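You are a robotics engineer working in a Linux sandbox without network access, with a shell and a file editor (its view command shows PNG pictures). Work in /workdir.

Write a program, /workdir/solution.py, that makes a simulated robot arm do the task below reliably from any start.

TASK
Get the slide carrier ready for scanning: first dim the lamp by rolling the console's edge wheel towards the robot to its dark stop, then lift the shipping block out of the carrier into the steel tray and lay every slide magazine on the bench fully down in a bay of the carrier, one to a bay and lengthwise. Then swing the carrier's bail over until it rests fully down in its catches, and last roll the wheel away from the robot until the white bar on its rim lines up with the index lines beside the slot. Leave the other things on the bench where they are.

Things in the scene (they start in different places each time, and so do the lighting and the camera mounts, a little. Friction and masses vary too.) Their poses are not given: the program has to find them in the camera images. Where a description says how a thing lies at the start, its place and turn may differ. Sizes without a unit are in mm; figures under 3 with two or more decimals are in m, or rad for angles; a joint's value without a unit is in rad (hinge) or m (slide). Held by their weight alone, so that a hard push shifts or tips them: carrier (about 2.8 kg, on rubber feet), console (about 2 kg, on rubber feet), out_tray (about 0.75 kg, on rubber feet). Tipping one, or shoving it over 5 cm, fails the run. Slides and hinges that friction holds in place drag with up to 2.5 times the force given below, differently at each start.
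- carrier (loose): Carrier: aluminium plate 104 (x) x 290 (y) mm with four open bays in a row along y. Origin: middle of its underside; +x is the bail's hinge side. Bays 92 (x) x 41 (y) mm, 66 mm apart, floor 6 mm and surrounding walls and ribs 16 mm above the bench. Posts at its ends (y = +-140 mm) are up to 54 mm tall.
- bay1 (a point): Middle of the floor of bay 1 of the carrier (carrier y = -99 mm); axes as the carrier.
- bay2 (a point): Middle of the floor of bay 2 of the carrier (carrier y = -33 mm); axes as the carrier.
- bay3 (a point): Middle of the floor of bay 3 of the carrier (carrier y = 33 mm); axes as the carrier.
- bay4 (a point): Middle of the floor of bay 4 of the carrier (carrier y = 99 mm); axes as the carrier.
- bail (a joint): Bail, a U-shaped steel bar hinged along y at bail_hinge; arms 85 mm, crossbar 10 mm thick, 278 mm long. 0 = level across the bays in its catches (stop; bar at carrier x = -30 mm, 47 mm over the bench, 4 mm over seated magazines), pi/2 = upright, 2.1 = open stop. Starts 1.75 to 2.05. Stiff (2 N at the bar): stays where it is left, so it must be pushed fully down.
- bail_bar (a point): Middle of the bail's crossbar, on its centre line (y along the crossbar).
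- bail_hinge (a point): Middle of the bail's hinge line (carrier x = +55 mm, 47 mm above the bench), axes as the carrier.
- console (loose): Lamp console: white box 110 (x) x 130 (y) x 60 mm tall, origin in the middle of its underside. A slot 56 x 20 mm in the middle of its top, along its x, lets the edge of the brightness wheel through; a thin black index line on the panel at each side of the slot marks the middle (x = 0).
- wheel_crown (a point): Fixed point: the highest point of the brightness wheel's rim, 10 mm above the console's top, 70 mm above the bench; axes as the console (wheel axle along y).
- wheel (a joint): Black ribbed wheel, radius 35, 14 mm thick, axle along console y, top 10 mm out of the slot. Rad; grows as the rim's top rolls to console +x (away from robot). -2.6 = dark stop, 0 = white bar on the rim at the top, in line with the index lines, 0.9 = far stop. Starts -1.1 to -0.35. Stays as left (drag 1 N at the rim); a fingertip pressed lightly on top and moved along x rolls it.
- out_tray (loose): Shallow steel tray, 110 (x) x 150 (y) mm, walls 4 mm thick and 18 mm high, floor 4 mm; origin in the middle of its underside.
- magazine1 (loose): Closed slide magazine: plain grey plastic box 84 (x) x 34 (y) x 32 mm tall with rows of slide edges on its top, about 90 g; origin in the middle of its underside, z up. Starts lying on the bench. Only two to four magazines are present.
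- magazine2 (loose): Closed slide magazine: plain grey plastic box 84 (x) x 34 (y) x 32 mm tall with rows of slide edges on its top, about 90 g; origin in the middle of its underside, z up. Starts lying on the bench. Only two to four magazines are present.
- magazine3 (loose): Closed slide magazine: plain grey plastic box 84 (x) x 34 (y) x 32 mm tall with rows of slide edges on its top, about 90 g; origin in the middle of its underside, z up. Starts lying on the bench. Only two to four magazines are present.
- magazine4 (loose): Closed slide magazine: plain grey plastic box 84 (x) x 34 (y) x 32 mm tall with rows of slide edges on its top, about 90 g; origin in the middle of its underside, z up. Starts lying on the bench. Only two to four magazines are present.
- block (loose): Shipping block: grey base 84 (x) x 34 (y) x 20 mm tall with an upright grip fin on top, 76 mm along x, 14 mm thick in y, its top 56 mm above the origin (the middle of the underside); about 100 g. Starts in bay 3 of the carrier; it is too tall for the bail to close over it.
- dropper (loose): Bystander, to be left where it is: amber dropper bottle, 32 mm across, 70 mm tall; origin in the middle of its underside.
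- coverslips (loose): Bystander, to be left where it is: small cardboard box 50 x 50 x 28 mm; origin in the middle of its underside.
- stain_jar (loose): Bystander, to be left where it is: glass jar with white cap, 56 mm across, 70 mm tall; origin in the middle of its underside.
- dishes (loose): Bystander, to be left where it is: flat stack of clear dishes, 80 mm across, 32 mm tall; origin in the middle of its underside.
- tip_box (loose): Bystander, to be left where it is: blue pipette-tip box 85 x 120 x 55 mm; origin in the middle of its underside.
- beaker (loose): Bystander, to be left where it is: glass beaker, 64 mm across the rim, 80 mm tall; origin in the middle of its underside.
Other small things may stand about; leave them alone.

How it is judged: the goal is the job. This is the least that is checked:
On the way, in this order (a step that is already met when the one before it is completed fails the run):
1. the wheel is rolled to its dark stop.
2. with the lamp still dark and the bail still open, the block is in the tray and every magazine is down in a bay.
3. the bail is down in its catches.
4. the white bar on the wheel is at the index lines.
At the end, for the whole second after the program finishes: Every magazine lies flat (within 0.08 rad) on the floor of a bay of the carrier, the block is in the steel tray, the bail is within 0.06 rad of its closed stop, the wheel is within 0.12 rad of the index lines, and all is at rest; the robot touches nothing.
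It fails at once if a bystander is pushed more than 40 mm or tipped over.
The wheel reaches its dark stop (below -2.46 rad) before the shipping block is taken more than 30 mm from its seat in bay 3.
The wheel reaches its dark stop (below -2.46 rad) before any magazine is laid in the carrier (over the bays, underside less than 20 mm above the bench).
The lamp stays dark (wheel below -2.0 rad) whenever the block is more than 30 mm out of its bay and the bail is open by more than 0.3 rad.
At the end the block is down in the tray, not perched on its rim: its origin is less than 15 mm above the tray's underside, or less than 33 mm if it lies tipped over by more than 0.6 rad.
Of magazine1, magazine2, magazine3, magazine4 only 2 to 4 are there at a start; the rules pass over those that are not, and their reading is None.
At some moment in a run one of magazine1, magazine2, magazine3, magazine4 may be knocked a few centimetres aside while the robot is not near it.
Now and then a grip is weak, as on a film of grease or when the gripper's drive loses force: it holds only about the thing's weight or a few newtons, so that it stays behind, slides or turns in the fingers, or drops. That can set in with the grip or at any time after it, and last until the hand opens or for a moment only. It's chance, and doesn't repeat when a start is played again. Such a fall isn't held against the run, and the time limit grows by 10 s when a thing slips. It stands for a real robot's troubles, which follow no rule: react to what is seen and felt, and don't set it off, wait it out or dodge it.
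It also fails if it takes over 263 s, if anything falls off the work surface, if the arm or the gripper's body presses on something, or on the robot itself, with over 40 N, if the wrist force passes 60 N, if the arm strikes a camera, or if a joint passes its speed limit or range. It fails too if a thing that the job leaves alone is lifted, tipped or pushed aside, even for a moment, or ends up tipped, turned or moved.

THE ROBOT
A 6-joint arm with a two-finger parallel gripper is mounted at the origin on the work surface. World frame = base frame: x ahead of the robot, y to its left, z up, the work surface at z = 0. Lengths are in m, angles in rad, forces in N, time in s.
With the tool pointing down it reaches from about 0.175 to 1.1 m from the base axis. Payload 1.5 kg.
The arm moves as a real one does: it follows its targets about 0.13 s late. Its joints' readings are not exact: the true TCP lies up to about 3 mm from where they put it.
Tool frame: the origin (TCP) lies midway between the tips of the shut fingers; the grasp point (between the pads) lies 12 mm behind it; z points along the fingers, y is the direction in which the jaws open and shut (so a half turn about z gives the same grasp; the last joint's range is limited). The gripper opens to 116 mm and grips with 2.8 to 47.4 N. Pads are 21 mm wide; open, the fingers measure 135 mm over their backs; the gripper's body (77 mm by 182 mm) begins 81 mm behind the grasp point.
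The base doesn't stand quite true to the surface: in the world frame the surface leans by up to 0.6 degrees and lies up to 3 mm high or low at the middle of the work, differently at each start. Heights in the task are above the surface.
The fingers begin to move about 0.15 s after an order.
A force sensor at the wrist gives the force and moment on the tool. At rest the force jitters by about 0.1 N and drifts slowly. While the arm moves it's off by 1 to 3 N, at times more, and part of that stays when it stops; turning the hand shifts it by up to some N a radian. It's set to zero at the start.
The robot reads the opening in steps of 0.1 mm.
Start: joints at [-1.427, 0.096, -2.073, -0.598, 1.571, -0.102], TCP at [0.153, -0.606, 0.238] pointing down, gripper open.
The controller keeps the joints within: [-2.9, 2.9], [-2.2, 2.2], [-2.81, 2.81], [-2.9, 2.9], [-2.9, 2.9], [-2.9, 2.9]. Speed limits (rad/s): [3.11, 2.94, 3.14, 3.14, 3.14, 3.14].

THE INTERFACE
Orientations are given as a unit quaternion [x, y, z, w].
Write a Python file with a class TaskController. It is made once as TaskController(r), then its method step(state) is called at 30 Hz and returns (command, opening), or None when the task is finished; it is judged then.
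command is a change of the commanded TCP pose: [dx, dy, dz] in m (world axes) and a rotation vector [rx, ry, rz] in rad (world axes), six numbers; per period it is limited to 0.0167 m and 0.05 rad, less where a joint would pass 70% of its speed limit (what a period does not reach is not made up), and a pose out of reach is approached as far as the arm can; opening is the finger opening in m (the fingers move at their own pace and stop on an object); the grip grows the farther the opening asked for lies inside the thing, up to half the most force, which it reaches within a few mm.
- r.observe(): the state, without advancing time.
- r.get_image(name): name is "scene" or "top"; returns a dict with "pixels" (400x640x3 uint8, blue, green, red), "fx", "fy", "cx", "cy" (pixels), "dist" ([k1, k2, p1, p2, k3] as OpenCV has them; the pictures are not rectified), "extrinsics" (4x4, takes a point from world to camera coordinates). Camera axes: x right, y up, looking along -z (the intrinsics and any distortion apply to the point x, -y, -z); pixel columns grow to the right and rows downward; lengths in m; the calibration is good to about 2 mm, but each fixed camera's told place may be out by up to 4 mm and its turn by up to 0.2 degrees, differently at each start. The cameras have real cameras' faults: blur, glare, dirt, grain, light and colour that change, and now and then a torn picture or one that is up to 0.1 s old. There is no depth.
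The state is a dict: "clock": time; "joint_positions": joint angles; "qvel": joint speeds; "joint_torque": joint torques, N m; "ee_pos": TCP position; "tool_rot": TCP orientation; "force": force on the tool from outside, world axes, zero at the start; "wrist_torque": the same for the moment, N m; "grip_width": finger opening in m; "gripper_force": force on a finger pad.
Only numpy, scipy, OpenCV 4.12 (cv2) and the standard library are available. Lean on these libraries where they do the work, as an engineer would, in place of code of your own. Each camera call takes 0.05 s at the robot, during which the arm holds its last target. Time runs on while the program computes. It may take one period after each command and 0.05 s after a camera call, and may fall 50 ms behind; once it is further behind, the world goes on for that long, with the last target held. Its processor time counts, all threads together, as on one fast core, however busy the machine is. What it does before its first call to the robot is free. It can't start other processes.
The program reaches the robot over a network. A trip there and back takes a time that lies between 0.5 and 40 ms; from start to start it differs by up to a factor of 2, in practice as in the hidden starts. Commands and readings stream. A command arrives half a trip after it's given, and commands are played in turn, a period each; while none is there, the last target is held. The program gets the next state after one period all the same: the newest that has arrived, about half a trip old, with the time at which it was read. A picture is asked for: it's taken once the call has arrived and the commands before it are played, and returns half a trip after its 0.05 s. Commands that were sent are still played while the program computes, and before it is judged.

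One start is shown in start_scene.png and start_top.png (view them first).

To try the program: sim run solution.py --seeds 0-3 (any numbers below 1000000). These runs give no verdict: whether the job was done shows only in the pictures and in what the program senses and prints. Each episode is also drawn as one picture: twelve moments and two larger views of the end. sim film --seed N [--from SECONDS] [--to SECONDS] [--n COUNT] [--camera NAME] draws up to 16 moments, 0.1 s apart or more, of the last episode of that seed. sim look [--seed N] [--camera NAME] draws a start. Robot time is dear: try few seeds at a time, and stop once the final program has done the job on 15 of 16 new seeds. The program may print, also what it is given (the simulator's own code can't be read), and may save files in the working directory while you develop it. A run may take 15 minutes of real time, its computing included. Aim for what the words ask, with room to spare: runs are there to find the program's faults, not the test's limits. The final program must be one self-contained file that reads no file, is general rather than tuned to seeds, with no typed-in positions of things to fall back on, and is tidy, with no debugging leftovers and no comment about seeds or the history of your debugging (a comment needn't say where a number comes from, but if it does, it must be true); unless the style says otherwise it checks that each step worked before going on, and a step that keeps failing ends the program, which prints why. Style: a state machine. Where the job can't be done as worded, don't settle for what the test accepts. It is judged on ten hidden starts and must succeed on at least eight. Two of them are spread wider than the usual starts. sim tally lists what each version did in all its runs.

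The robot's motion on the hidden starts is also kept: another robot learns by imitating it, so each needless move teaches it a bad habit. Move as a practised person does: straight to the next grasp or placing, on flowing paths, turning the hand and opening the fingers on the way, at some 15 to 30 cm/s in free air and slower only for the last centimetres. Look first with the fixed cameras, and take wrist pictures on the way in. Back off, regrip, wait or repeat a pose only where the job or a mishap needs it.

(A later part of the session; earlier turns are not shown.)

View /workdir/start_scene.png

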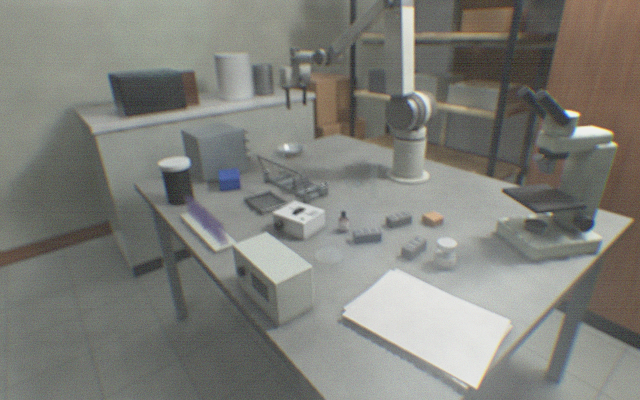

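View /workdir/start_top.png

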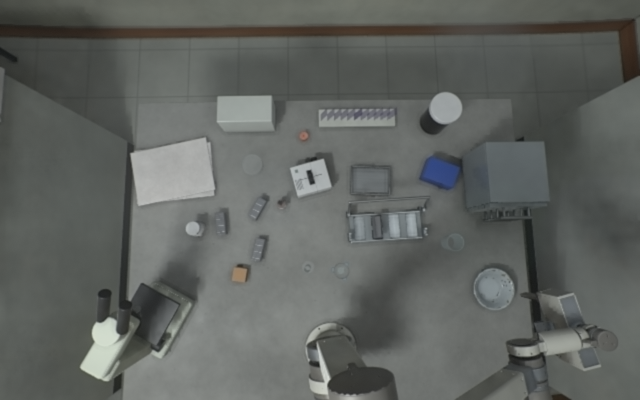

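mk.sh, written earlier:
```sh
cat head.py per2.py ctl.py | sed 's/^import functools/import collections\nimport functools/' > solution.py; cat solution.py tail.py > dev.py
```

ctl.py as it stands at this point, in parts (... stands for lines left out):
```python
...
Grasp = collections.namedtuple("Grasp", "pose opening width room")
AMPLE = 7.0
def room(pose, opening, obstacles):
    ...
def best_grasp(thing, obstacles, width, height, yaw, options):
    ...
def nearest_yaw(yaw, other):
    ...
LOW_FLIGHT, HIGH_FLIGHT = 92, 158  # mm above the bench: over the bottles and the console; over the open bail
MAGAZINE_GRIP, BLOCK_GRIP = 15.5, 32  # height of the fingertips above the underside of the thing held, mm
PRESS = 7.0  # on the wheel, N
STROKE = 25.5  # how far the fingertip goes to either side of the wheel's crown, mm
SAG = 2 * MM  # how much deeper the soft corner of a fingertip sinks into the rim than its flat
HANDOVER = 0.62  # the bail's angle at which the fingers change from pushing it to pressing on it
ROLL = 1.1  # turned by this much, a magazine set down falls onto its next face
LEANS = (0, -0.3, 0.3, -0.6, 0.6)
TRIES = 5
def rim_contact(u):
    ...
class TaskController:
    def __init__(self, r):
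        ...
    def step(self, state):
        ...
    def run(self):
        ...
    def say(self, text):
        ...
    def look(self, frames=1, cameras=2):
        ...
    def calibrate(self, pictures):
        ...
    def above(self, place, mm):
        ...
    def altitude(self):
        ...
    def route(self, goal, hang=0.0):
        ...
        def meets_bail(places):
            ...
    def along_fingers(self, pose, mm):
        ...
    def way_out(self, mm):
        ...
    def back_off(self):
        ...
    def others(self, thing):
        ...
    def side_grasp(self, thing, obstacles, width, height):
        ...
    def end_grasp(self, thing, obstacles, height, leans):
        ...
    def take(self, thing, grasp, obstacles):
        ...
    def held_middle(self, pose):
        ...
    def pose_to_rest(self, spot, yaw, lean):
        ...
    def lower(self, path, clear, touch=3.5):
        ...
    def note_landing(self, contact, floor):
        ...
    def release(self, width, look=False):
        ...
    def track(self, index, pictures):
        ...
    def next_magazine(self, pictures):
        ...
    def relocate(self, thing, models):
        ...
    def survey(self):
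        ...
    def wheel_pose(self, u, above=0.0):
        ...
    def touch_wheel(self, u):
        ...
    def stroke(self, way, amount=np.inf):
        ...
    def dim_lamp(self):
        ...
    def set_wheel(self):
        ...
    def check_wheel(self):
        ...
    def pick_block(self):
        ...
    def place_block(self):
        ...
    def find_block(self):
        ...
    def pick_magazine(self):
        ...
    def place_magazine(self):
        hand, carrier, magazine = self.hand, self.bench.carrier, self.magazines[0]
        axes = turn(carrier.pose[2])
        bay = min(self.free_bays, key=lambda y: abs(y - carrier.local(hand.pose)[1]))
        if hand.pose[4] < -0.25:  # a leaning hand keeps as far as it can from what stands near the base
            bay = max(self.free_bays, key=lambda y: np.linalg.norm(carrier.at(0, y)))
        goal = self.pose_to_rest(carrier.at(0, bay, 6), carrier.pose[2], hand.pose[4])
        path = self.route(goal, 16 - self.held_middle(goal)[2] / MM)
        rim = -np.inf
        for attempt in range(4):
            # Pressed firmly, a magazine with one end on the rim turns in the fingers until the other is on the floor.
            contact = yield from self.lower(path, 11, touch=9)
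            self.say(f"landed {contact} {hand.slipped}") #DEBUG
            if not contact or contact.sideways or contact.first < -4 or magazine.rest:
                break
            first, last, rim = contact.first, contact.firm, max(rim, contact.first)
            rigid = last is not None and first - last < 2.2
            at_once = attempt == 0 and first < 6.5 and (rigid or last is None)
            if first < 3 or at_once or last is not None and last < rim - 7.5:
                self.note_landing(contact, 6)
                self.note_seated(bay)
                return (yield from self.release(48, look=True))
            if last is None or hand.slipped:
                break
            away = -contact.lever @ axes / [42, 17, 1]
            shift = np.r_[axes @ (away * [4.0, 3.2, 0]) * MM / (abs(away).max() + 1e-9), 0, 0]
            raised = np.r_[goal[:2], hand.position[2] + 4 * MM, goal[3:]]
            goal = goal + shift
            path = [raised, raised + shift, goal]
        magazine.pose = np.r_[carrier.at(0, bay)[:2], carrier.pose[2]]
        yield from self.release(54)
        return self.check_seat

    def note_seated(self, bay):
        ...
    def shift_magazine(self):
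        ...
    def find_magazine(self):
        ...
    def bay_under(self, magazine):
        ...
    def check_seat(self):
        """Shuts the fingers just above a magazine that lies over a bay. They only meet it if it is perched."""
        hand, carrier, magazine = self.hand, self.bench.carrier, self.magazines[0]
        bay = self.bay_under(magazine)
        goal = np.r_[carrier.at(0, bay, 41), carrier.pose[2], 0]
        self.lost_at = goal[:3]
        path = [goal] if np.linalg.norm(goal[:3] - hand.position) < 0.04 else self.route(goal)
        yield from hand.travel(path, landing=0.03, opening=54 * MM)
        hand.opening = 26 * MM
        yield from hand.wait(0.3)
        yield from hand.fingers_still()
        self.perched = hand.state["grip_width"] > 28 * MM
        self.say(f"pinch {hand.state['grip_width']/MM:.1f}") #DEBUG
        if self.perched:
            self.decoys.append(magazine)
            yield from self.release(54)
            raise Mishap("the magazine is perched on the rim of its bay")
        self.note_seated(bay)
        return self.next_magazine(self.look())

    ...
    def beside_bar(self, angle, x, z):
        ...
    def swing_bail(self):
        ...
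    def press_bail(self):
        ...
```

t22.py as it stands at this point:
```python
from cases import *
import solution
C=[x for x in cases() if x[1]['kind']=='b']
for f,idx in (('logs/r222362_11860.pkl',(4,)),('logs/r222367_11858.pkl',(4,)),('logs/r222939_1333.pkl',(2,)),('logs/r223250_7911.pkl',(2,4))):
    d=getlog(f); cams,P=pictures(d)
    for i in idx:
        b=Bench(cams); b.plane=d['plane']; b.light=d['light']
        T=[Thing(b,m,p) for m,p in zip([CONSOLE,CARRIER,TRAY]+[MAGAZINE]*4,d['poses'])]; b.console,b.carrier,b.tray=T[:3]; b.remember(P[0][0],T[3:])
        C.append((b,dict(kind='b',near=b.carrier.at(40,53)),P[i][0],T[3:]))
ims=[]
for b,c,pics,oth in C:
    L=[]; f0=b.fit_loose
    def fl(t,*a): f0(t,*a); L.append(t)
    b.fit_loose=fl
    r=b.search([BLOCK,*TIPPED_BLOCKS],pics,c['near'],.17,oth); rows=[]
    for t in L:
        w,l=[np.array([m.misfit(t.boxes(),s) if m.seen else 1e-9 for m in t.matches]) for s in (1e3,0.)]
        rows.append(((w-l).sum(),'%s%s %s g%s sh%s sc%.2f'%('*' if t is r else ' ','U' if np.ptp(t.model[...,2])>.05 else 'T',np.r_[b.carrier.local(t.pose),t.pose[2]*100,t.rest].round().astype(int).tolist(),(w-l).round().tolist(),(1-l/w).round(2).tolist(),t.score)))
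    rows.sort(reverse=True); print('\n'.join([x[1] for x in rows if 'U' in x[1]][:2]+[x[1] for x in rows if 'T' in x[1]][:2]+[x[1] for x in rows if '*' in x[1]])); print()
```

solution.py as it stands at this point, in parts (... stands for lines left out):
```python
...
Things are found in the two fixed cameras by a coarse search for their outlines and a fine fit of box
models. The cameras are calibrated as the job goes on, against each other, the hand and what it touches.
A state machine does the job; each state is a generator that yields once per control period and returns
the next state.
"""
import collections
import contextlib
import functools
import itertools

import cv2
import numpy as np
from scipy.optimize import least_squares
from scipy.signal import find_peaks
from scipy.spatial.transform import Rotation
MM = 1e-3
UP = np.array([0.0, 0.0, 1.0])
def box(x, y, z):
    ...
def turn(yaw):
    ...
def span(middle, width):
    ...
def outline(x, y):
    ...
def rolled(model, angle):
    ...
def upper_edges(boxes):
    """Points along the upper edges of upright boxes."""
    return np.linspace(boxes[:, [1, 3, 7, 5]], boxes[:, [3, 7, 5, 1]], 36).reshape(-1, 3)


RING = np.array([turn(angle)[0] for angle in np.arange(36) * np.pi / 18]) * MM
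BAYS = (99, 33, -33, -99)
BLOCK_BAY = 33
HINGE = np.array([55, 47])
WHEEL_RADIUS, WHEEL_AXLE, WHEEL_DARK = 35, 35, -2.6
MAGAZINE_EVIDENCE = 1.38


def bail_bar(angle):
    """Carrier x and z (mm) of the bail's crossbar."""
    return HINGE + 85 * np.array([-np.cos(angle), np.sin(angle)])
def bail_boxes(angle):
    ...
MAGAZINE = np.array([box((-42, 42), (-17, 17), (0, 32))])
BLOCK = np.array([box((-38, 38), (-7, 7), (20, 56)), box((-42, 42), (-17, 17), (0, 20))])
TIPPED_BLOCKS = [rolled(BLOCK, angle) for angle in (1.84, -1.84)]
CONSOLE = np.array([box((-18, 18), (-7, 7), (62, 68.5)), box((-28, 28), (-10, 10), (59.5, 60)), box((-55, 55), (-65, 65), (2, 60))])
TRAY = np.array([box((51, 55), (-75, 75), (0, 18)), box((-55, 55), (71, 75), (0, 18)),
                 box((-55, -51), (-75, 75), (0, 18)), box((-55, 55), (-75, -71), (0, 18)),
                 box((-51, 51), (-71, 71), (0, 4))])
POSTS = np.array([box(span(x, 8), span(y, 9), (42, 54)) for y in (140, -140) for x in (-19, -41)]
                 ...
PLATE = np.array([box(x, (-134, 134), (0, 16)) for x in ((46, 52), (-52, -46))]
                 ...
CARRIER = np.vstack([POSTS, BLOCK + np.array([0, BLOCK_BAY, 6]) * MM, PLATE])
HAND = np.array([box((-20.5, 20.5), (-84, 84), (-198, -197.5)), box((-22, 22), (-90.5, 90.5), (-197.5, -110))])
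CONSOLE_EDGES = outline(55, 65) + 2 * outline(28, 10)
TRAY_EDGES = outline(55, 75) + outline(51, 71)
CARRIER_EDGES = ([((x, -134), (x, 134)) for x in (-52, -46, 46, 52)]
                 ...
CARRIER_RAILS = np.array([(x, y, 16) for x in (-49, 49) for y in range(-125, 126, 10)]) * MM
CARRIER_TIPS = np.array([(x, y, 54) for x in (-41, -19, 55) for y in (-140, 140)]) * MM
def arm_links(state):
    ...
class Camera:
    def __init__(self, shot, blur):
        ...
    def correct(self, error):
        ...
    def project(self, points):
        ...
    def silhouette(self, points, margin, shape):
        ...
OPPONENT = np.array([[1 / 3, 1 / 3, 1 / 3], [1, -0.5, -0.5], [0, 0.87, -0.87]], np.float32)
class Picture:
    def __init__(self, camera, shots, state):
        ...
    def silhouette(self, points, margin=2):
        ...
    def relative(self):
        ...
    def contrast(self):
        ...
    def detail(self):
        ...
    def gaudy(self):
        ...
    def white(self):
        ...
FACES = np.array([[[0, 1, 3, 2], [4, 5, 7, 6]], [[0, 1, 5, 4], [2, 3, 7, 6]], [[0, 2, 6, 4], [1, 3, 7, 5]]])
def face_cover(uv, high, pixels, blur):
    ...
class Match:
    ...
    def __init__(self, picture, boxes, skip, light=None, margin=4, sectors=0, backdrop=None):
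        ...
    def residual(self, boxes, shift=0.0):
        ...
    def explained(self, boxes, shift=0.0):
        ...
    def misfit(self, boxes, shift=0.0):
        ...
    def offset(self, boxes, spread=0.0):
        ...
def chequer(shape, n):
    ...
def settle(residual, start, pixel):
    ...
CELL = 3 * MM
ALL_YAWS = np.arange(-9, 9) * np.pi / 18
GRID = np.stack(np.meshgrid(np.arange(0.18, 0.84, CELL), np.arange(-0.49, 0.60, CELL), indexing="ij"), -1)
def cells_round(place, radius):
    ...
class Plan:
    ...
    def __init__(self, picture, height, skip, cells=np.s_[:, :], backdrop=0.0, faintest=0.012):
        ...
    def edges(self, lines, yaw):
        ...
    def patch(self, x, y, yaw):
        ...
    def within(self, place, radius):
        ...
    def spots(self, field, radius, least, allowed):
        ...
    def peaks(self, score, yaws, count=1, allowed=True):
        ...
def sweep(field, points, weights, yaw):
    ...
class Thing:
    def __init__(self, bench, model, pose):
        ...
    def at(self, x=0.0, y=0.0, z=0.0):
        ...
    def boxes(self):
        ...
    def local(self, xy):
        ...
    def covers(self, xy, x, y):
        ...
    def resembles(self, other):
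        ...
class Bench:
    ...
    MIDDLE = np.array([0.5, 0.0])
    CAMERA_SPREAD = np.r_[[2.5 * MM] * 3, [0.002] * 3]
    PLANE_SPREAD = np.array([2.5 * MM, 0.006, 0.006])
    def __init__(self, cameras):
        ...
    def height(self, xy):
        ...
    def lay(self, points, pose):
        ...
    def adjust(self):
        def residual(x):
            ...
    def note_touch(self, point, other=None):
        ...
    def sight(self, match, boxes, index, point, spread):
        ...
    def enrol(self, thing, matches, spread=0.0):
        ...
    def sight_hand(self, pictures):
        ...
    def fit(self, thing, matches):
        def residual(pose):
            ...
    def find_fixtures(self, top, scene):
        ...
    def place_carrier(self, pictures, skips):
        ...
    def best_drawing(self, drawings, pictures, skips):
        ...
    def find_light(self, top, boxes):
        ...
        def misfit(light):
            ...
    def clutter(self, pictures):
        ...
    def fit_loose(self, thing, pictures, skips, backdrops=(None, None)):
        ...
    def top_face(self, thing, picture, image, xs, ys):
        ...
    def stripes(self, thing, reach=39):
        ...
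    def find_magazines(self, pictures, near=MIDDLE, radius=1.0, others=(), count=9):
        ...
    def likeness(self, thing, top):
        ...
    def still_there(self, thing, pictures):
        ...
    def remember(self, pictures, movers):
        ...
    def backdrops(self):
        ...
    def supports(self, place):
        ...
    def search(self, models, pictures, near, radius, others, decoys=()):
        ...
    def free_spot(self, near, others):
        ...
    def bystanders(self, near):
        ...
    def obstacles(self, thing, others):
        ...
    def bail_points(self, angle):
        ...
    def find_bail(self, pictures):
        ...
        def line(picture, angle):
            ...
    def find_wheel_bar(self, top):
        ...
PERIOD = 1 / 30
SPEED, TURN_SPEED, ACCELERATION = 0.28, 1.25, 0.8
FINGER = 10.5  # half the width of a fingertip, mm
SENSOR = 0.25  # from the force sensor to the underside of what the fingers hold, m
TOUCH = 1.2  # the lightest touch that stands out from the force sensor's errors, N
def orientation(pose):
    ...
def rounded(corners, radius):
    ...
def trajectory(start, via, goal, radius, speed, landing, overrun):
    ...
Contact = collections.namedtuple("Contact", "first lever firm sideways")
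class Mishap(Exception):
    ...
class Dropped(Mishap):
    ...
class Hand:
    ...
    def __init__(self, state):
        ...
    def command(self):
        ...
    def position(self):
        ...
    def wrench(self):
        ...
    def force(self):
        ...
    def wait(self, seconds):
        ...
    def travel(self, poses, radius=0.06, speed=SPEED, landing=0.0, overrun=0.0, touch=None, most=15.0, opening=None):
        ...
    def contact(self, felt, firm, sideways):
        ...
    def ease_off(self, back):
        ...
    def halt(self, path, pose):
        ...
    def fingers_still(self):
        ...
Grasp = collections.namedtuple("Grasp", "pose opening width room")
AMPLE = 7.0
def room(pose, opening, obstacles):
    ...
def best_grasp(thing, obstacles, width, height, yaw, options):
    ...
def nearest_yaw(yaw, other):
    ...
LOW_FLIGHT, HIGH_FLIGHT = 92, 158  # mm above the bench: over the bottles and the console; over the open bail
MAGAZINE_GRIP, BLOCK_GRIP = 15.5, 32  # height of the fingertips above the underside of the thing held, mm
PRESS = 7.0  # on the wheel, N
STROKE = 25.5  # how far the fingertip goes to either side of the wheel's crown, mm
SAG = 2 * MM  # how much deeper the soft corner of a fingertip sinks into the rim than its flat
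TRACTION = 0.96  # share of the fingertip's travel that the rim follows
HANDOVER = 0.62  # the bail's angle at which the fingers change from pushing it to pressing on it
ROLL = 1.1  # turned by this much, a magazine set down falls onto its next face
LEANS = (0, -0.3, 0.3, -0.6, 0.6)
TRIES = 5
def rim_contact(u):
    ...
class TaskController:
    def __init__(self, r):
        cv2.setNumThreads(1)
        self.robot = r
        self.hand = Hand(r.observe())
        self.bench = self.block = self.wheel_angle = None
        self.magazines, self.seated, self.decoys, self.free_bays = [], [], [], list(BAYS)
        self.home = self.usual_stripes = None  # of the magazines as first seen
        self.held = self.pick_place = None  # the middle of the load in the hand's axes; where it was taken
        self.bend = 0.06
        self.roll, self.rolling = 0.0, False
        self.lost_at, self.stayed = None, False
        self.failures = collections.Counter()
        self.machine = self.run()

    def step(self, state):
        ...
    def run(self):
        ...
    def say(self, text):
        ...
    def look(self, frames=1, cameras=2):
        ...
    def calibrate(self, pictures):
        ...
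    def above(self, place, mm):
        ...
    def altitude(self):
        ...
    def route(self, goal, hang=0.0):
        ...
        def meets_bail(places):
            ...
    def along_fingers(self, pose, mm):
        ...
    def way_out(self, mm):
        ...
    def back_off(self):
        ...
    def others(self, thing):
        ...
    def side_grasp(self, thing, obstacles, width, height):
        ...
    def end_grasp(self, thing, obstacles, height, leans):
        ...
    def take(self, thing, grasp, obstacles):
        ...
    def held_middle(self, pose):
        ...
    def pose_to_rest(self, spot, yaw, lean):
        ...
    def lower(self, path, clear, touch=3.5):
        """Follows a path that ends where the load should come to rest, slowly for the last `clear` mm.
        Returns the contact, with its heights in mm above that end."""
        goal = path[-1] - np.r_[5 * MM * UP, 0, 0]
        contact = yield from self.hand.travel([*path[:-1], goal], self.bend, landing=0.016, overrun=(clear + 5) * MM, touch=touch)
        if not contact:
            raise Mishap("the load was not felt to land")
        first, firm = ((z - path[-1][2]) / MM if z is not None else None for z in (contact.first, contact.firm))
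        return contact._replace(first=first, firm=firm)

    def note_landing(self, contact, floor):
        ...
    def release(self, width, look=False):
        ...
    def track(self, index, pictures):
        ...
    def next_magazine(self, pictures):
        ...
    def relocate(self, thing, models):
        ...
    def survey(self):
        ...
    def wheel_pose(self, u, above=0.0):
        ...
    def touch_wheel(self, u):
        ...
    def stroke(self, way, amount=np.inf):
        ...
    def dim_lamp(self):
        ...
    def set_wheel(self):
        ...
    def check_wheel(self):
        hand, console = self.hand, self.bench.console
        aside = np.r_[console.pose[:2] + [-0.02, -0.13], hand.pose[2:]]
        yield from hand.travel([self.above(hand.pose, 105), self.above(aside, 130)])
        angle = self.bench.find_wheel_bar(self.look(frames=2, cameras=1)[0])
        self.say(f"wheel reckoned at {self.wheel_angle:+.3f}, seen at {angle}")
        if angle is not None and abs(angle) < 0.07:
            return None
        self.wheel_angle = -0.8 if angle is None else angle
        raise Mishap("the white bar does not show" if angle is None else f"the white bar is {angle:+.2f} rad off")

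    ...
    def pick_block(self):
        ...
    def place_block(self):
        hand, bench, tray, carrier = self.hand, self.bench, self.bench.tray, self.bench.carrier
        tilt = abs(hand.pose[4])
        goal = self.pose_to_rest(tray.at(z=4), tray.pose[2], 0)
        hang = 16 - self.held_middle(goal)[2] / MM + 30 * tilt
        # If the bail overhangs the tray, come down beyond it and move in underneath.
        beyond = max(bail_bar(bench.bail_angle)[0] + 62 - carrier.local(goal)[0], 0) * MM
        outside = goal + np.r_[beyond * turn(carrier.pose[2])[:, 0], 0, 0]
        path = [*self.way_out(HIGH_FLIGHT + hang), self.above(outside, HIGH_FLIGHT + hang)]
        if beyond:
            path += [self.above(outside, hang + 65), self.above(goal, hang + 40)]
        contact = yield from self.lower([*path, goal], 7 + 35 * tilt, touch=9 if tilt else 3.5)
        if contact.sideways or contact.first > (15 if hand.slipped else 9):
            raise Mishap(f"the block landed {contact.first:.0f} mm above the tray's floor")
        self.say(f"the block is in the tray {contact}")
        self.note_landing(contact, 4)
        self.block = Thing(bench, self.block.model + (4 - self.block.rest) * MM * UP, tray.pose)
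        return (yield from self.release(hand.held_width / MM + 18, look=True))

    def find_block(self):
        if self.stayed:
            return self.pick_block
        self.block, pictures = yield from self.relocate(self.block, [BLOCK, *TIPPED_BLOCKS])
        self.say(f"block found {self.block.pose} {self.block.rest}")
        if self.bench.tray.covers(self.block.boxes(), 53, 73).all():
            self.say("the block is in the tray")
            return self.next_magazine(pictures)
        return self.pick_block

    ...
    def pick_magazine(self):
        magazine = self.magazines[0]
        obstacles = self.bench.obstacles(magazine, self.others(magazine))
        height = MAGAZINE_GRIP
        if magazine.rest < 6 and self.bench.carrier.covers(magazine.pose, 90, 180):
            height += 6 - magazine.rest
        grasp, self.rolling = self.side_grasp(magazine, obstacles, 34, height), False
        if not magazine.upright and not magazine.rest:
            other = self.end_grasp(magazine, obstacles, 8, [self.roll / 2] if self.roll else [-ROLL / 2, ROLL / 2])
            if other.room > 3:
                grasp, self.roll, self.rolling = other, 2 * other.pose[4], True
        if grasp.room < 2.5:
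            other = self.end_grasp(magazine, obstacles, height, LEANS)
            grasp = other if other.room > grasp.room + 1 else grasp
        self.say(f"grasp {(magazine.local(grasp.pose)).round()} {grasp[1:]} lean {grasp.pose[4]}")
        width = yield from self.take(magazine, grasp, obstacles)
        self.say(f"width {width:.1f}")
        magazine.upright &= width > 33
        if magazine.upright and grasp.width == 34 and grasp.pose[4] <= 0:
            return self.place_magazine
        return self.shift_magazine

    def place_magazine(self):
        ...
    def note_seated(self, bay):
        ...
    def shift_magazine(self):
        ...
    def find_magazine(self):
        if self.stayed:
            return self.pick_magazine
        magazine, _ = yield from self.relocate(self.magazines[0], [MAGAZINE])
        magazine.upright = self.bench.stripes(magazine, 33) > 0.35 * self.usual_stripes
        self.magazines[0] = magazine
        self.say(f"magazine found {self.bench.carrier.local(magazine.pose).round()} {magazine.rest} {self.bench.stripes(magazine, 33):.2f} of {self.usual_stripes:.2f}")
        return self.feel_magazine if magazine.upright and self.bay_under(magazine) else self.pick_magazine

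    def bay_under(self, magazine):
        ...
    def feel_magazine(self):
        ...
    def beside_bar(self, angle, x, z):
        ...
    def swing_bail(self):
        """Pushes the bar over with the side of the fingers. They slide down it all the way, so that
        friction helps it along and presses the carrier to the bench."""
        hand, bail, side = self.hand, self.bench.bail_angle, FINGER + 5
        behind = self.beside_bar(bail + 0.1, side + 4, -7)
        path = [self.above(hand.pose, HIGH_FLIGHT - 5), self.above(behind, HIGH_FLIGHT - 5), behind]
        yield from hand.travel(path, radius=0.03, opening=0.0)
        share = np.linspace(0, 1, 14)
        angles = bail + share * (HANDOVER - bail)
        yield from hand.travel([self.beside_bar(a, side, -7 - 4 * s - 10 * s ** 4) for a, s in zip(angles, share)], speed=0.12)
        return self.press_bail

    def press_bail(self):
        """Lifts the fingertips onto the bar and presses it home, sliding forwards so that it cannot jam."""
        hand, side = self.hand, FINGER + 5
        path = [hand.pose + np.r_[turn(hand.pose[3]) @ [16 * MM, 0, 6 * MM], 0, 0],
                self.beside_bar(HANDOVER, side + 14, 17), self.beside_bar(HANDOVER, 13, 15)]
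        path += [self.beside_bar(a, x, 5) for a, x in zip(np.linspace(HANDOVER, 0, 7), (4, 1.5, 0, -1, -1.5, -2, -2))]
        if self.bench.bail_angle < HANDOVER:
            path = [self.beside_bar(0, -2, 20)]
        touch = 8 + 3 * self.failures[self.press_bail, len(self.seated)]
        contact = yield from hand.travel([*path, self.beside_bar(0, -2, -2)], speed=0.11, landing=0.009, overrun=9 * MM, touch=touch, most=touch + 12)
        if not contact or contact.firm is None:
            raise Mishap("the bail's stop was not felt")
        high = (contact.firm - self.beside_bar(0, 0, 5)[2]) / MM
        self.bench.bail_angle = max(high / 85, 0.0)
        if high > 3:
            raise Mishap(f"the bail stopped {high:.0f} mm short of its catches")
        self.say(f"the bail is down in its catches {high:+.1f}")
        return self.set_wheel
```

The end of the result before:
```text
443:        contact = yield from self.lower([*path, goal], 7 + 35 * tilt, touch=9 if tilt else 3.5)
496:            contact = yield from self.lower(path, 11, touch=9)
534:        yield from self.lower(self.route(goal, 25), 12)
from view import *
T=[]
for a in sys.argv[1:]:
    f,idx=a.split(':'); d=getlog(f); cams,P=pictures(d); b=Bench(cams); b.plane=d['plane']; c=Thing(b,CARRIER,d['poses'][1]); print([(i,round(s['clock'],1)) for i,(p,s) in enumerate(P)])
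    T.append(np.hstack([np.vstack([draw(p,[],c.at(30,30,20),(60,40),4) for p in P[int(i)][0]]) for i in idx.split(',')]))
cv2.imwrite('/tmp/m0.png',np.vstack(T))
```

```bash
cd /workdir && python3 - <<'E'
s=open('ctl.py').read()
def rep(a,b,n=1):
    global s
    assert s.count(a)>=1,a
    s=s.replace(a,b) if n==0 else s.replace(a,b,n)
rep("""        if self.perched:
            self.decoys.append(magazine)
""","""        if self.perched:
""")
rep("contact.first < -4 or magazine.rest:","contact.first < -4 or magazine.rough:")
rep("""        if not contact:
            raise Mishap("the load was not felt to land")
""","""        if not contact:
            return None
""")
rep("Returns the contact, with its heights in mm above that end.","Returns the contact, if any, with its heights in mm above that end.")
rep("""        if contact.sideways or contact.first > (15 if hand.slipped else 9):
            raise Mishap(f"the block landed {contact.first:.0f} mm above the tray's floor")
        self.say(f"the block is in the tray {contact}")
""","""        self.say(f"landed {contact} {hand.slipped}") #DEBUG
        if not contact or contact.sideways or contact.first > (15 if hand.slipped else 9) or self.block.rough:
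            self.block.pose = tray.pose.copy()
            yield from self.release(hand.held_width / MM + 18)
            self.lost_at, self.stayed = hand.position, False
            return self.find_block
        self.say("the block is in the tray")
""")
rep("self.roll, self.rolling = 0.0, False\n        self.lost_at, self.stayed = None, False","self.roll, self.rolling = 0.0, False\n        self.lost_at, self.stayed, self.perched = None, False, False")
rep("""        if magazine.upright and grasp.width == 34 and grasp.pose[4] <= 0:
            return self.place_magazine
""","""        self.perched = False
        keeps_perching = magazine.rough and self.failures[self.check_seat, len(self.seated)] > 1
        if magazine.upright and grasp.width == 34 and grasp.pose[4] <= 0 and not keeps_perching:
            return self.place_magazine
""")
rep("""        return self.feel_magazine if magazine.upright and self.bay_under(magazine) else self.pick_magazine
""","""        if magazine.upright and self.bay_under(magazine):
            if not self.perched:
                return self.check_seat
            magazine.model, magazine.rest = MAGAZINE + 12 * MM * UP, 12
        return self.pick_magazine
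""")
rep("""        hand, bail, side = self.hand, self.bench.bail_angle, FINGER + 5
        behind = self.beside_bar(bail + 0.1, side + 4, -7)
""","""        hand, side = self.hand, FINGER + 5
        bail = BAIL_OPEN if self.failures else self.bench.bail_angle  # a mishap may have nudged it
        behind = self.beside_bar(bail + 0.1, side + 4, -7)
""")
for k in ('self.say(f"block found','self.say(f"grasp ','self.say(f"width','self.say(f"magazine found','self.say(f"wheel reckoned'):
    i=s.index(k); j=s.index('\n',i); s=s[:j]+' #DEBUG'+s[j:]
rep("""        self.say(f"the bail is down in its catches {high:+.1f}")""","""        self.say(f"bail {high:+.1f}") #DEBUG
        self.say("the bail is down in its catches")""")
open('ctl.py','w').write(s)
p=open('per2.py').read()
p=p.replace("HINGE = np.array([55, 47])\n","HINGE, BAIL_OPEN = np.array([55, 47]), 2.1\n")
open('per2.py','w').write(p)
open('mk.sh','w').write("""cat head.py per2.py mot.py ctl.py | sed 's/^import functools/import collections\\nimport contextlib\\nimport functools/' > full.py; grep -v '#DEBUG' full.py > solution.py; cat full.py tail.py > dev.py\n""")
E
sh mk.sh; python3 -c "import solution" && sim run dev.py --seeds 112-115
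```

```text
seed 112: ran (59.39 s, 1.16 s of it while the program computed)
  peaks (forces smoothed over 0.04 s; joint_speed as a share of its limit): {'wrist_N': 22.3, 'joint_speed': 0.32}
  printed:
       0.2 s  found 3 magazines; the bail stands at 1.93 rad
       9.6 s  the wheel met its dark stop after 2.30 rad
      16.8 s  landed Contact(first=np.float64(-0.08314001809040655), lever=array([ 0.01508941, -0.02572926,  0.        ]), firm=np.float64(-0.08314001809040655), sideways=np.False_) False
      16.8 s  the block is in the tray
      17.3 s  grasp [0. 4.] (56, 34, 7.5) lean 0.0
      21.8 s  width 33.9
      25.7 s  landed Contact(first=np.float64(1.193838871729979), lever=array([ 0.02476552,  0.00454863, -0.        ]), firm=np.float64(1.193838871729979), sideways=np.False_) False
      25.7 s  a magazine is down in bay 4
      26.1 s  grasp [-0.  4.] (56, 34, 7.5) lean 0.0
      30.1 s  width 33.9
      34.7 s  landed Contact(first=np.float64(0.7925765758844335), lever=array([ 0.01150028,  0.00600249, -0.        ]), firm=np.float64(0.7925765758844335), sideways=np.False_) False
      34.7 s  a magazine is down in bay 3
      35.1 s  grasp [-0.  3.] (56, 34, 7.5) lean 0.0
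      39.6 s  width 33.9
      44.8 s  landed Contact(first=np.float64(0.23916765591426234), lever=array([-0.00109102, -0.00077029,  0.        ]), firm=np.float64(0.23916765591426234), sideways=np.False_) False
      44.8 s  a magazine is down in bay 2
      50.4 s  bail +0.2
      50.4 s  the bail is down in its catches
      57.9 s  wheel reckoned at -0.001, seen at -0.056677265054416615
      57.9 s  done
    logs/r223684_10558.pkl
seed 113: ran (74.18 s, 1.5 s of it while the program computed)
  peaks (forces smoothed over 0.04 s; joint_speed as a share of its limit): {'wrist_N': 32.79, 'joint_speed': 0.37}
  printed:
       0.2 s  found 4 magazines; the bail stands at 1.97 rad
       9.8 s  the wheel met its dark stop after 2.14 rad
      17.6 s  landed Contact(first=np.float64(-1.4028057348487513), lever=array([ 0.00348888,  0.00238141, -0.        ]), firm=np.float64(-1.4028057348487513), sideways=np.False_) False
      17.6 s  the block is in the tray
      18.0 s  grasp [0. 3.] (56, 34, np.float64(7.378138312490005)) lean -0.2
      21.9 s  width 33.9
      25.2 s  landed Contact(first=np.float64(0.34459098984301884), lever=array([-0.01979917,  0.00946582,  0.        ]), firm=np.float64(0.3538674361046393), sideways=np.False_) False
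      25.2 s  a magazine is down in bay 4
      25.6 s  grasp [13.  3.] (56, 34, 7.5) lean 0.0
      29.3 s  width 33.9
      33.8 s  landed Contact(first=np.float64(0.2545269573682347), lever=array([ 0.01220656, -0.0189702 ,  0.        ]), firm=np.float64(0.2545269573682347), sideways=np.False_) False
      33.8 s  a magazine is down in bay 3
      34.2 s  grasp [-0.  3.] (56, 34, 7.5) lean 0.0
      38.9 s  width 33.9
      43.9 s  landed Contact(first=np.float64(0.1872496014011446), lever=array([-0.02262088, -0.01224526,  0.        ]), firm=np.float64(0.15247829676983543), sideways=np.False_) False
      43.9 s  a magazine is down in bay 2
      44.3 s  grasp [0. 4.] (56, 34, 7.5) lean 0.0
      49.9 s  width 33.9
      55.7 s  landed Contact(first=np.float64(5.677254101314421), lever=array([ 0.04367714,  0.00074375, -0.        ]), firm=np.float64(2.9708018185457123), sideways=np.False_) True
      57.1 s  pinch 26.1
      57.1 s  a magazine is down in bay 1
      62.3 s  bail +1.8
      62.3 s  the bail is down in its catches
      69.7 s  wheel reckoned at -0.004, seen at -0.07710807686283272
      69.7 s  check_wheel: the white bar is -0.08 rad off
      72.7 s  wheel reckoned at +0.002, seen at 0.05815701099031778
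      72.7 s  done
    logs/r223699_10559.pkl
seed 114: ran (79.63 s, 1.55 s of it while the program computed)
  peaks (forces smoothed over 0.04 s; joint_speed as a share of its limit): {'wrist_N': 32.47, 'joint_speed': 0.52}
  printed:
       0.2 s  found 3 magazines; the bail stands at 1.73 rad
       9.6 s  the wheel met its dark stop after 2.03 rad
      17.9 s  landed Contact(first=np.float64(-0.1401863828160016), lever=array([ 0.01150166, -0.02404595,  0.        ]), firm=np.float64(-0.1401863828160016), sideways=np.False_) False
      17.9 s  the block is in the tray
      18.3 s  grasp [0. 4.] (56, 34, 7.5) lean 0.0
      21.8 s  width 33.9
      25.5 s  landed Contact(first=np.float64(10.400572843079116), lever=array([ 0.04895585, -0.00308633,  0.        ]), firm=np.float64(5.190134507858879), sideways=np.False_) False
      26.5 s  landed Contact(first=np.float64(4.678807412694545), lever=array([-0.03416403, -0.01367042,  0.        ]), firm=np.float64(4.242519348174864), sideways=np.False_) False
      27.3 s  landed Contact(first=np.float64(6.272008516807668), lever=array([-0.01094297,  0.03914582,  0.        ]), firm=np.float64(6.272008516807668), sideways=np.True_) False
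      28.7 s  pinch 26.1
      28.7 s  a magazine is down in bay 4
      28.7 s  a magazine has moved by 73 mm
      28.7 s  grasp [26.  4.] (56, 34, np.float64(6.937836280690313)) lean 0.1
      33.8 s  width 34.2
      33.8 s  moving the magazine to where there is room
      39.4 s  magazine found [154. 623.] 0.0 0.43 of 0.38
      39.4 s  grasp [0. 4.] (56, 34, 7.5) lean 0.0
      43.1 s  width 33.9
      48.0 s  landed Contact(first=np.float64(10.925292983770454), lever=array([ 0.04859991, -0.0013562 ,  0.        ]), firm=np.float64(5.794905898676827), sideways=np.False_) False
      49.0 s  landed Contact(first=np.float64(5.036713687257447), lever=array([-0.03849961, -0.00743394,  0.        ]), firm=np.float64(5.036713687257447), sideways=np.False_) False
      50.2 s  landed Contact(first=np.float64(4.078046626659639), lever=array([-0.00628926, -0.00596413,  0.        ]), firm=np.float64(0.8650791428216724), sideways=np.False_) False
      50.2 s  a magazine is down in bay 3
      50.6 s  grasp [-0.  3.] (56, 34, 7.5) lean 0.0
      56.1 s  width 33.9
      61.1 s  landed Contact(first=np.float64(7.406868055593884), lever=array([ 0.04675164, -0.01328558,  0.        ]), firm=np.float64(6.559293385598176), sideways=np.False_) True
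      62.4 s  pinch 26.1
      62.4 s  a magazine is down in bay 2
      67.6 s  bail +2.1
      67.6 s  the bail is down in its catches
      75.2 s  wheel reckoned at -0.008, seen at -0.0707687366627755
      75.2 s  check_wheel: the white bar is -0.07 rad off
      78.1 s  wheel reckoned at -0.006, seen at 0.021310907795355605
      78.1 s  done
    logs/r223702_10560.pkl
seed 115: ran (76.36 s, 1.31 s of it while the program computed)
  peaks (forces smoothed over 0.04 s; joint_speed as a share of its limit): {'wrist_N': 57.94, 'joint_speed': 0.33}
  printed:
       0.2 s  found 4 magazines; the bail stands at 2.03 rad
       9.4 s  the wheel met its dark stop after 1.96 rad
      16.7 s  landed Contact(first=np.float64(-1.1169765086151695), lever=array([ 0.01913823, -0.01739091,  0.        ]), firm=np.float64(-1.1169765086151695), sideways=np.False_) False
      16.7 s  the block is in the tray
      17.1 s  grasp [-0.  4.] (56, 34, 7.5) lean 0.0
      21.2 s  width 33.9
      25.4 s  landed Contact(first=np.float64(-0.442114527548474), lever=array([ 0.0013596 , -0.00565426,  0.        ]), firm=None, sideways=False) False
      25.4 s  a magazine is down in bay 4
      25.8 s  grasp [0. 4.] (56, 34, 7.5) lean 0.0
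      29.9 s  width 33.9
      34.8 s  landed Contact(first=np.float64(-0.13093658210283285), lever=array([ 0.00857314, -0.01666942,  0.        ]), firm=np.float64(-0.13093658210283285), sideways=np.False_) False
      34.8 s  a magazine is down in bay 3
      35.2 s  grasp [0. 4.] (56, 34, 7.5) lean 0.0
      39.6 s  width 33.9
      44.7 s  landed Contact(first=np.float64(0.8347566735851103), lever=array([-0.01485164, -0.00289536,  0.        ]), firm=np.float64(0.7619447619231328), sideways=np.False_) False
      44.7 s  a magazine is down in bay 2
      45.1 s  grasp [0. 3.] (56, 34, 7.5) lean 0.0
      50.0 s  width 33.9
      55.3 s  landed Contact(first=np.float64(-0.3719466717365151), lever=array([-0.01909025,  0.00013553,  0.        ]), firm=np.float64(-0.39878552200526063), sideways=np.False_) False
      55.3 s  a magazine is down in bay 1
      61.0 s  bail +0.9
      61.0 s  the bail is down in its catches
      68.4 s  wheel reckoned at -0.007, seen at -0.07622056315779602
      68.4 s  check_wheel: the white bar is -0.08 rad off
      71.5 s  wheel reckoned at +0.004, seen at 0.07186832336912008
      71.5 s  check_wheel: the white bar is +0.07 rad off
      74.9 s  wheel reckoned at +0.007, seen at 0.06484084806800006
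      74.9 s  done
    logs/r223705_10561.pkl
seed 112 drawn, picture: /workdir/pics/film_84_112.png
seed 113 drawn, picture: /workdir/pics/film_84_113.png
seed 114 drawn, picture: /workdir/pics/film_84_114.png
seed 115 drawn, picture: /workdir/pics/film_84_115.png
4 run
```

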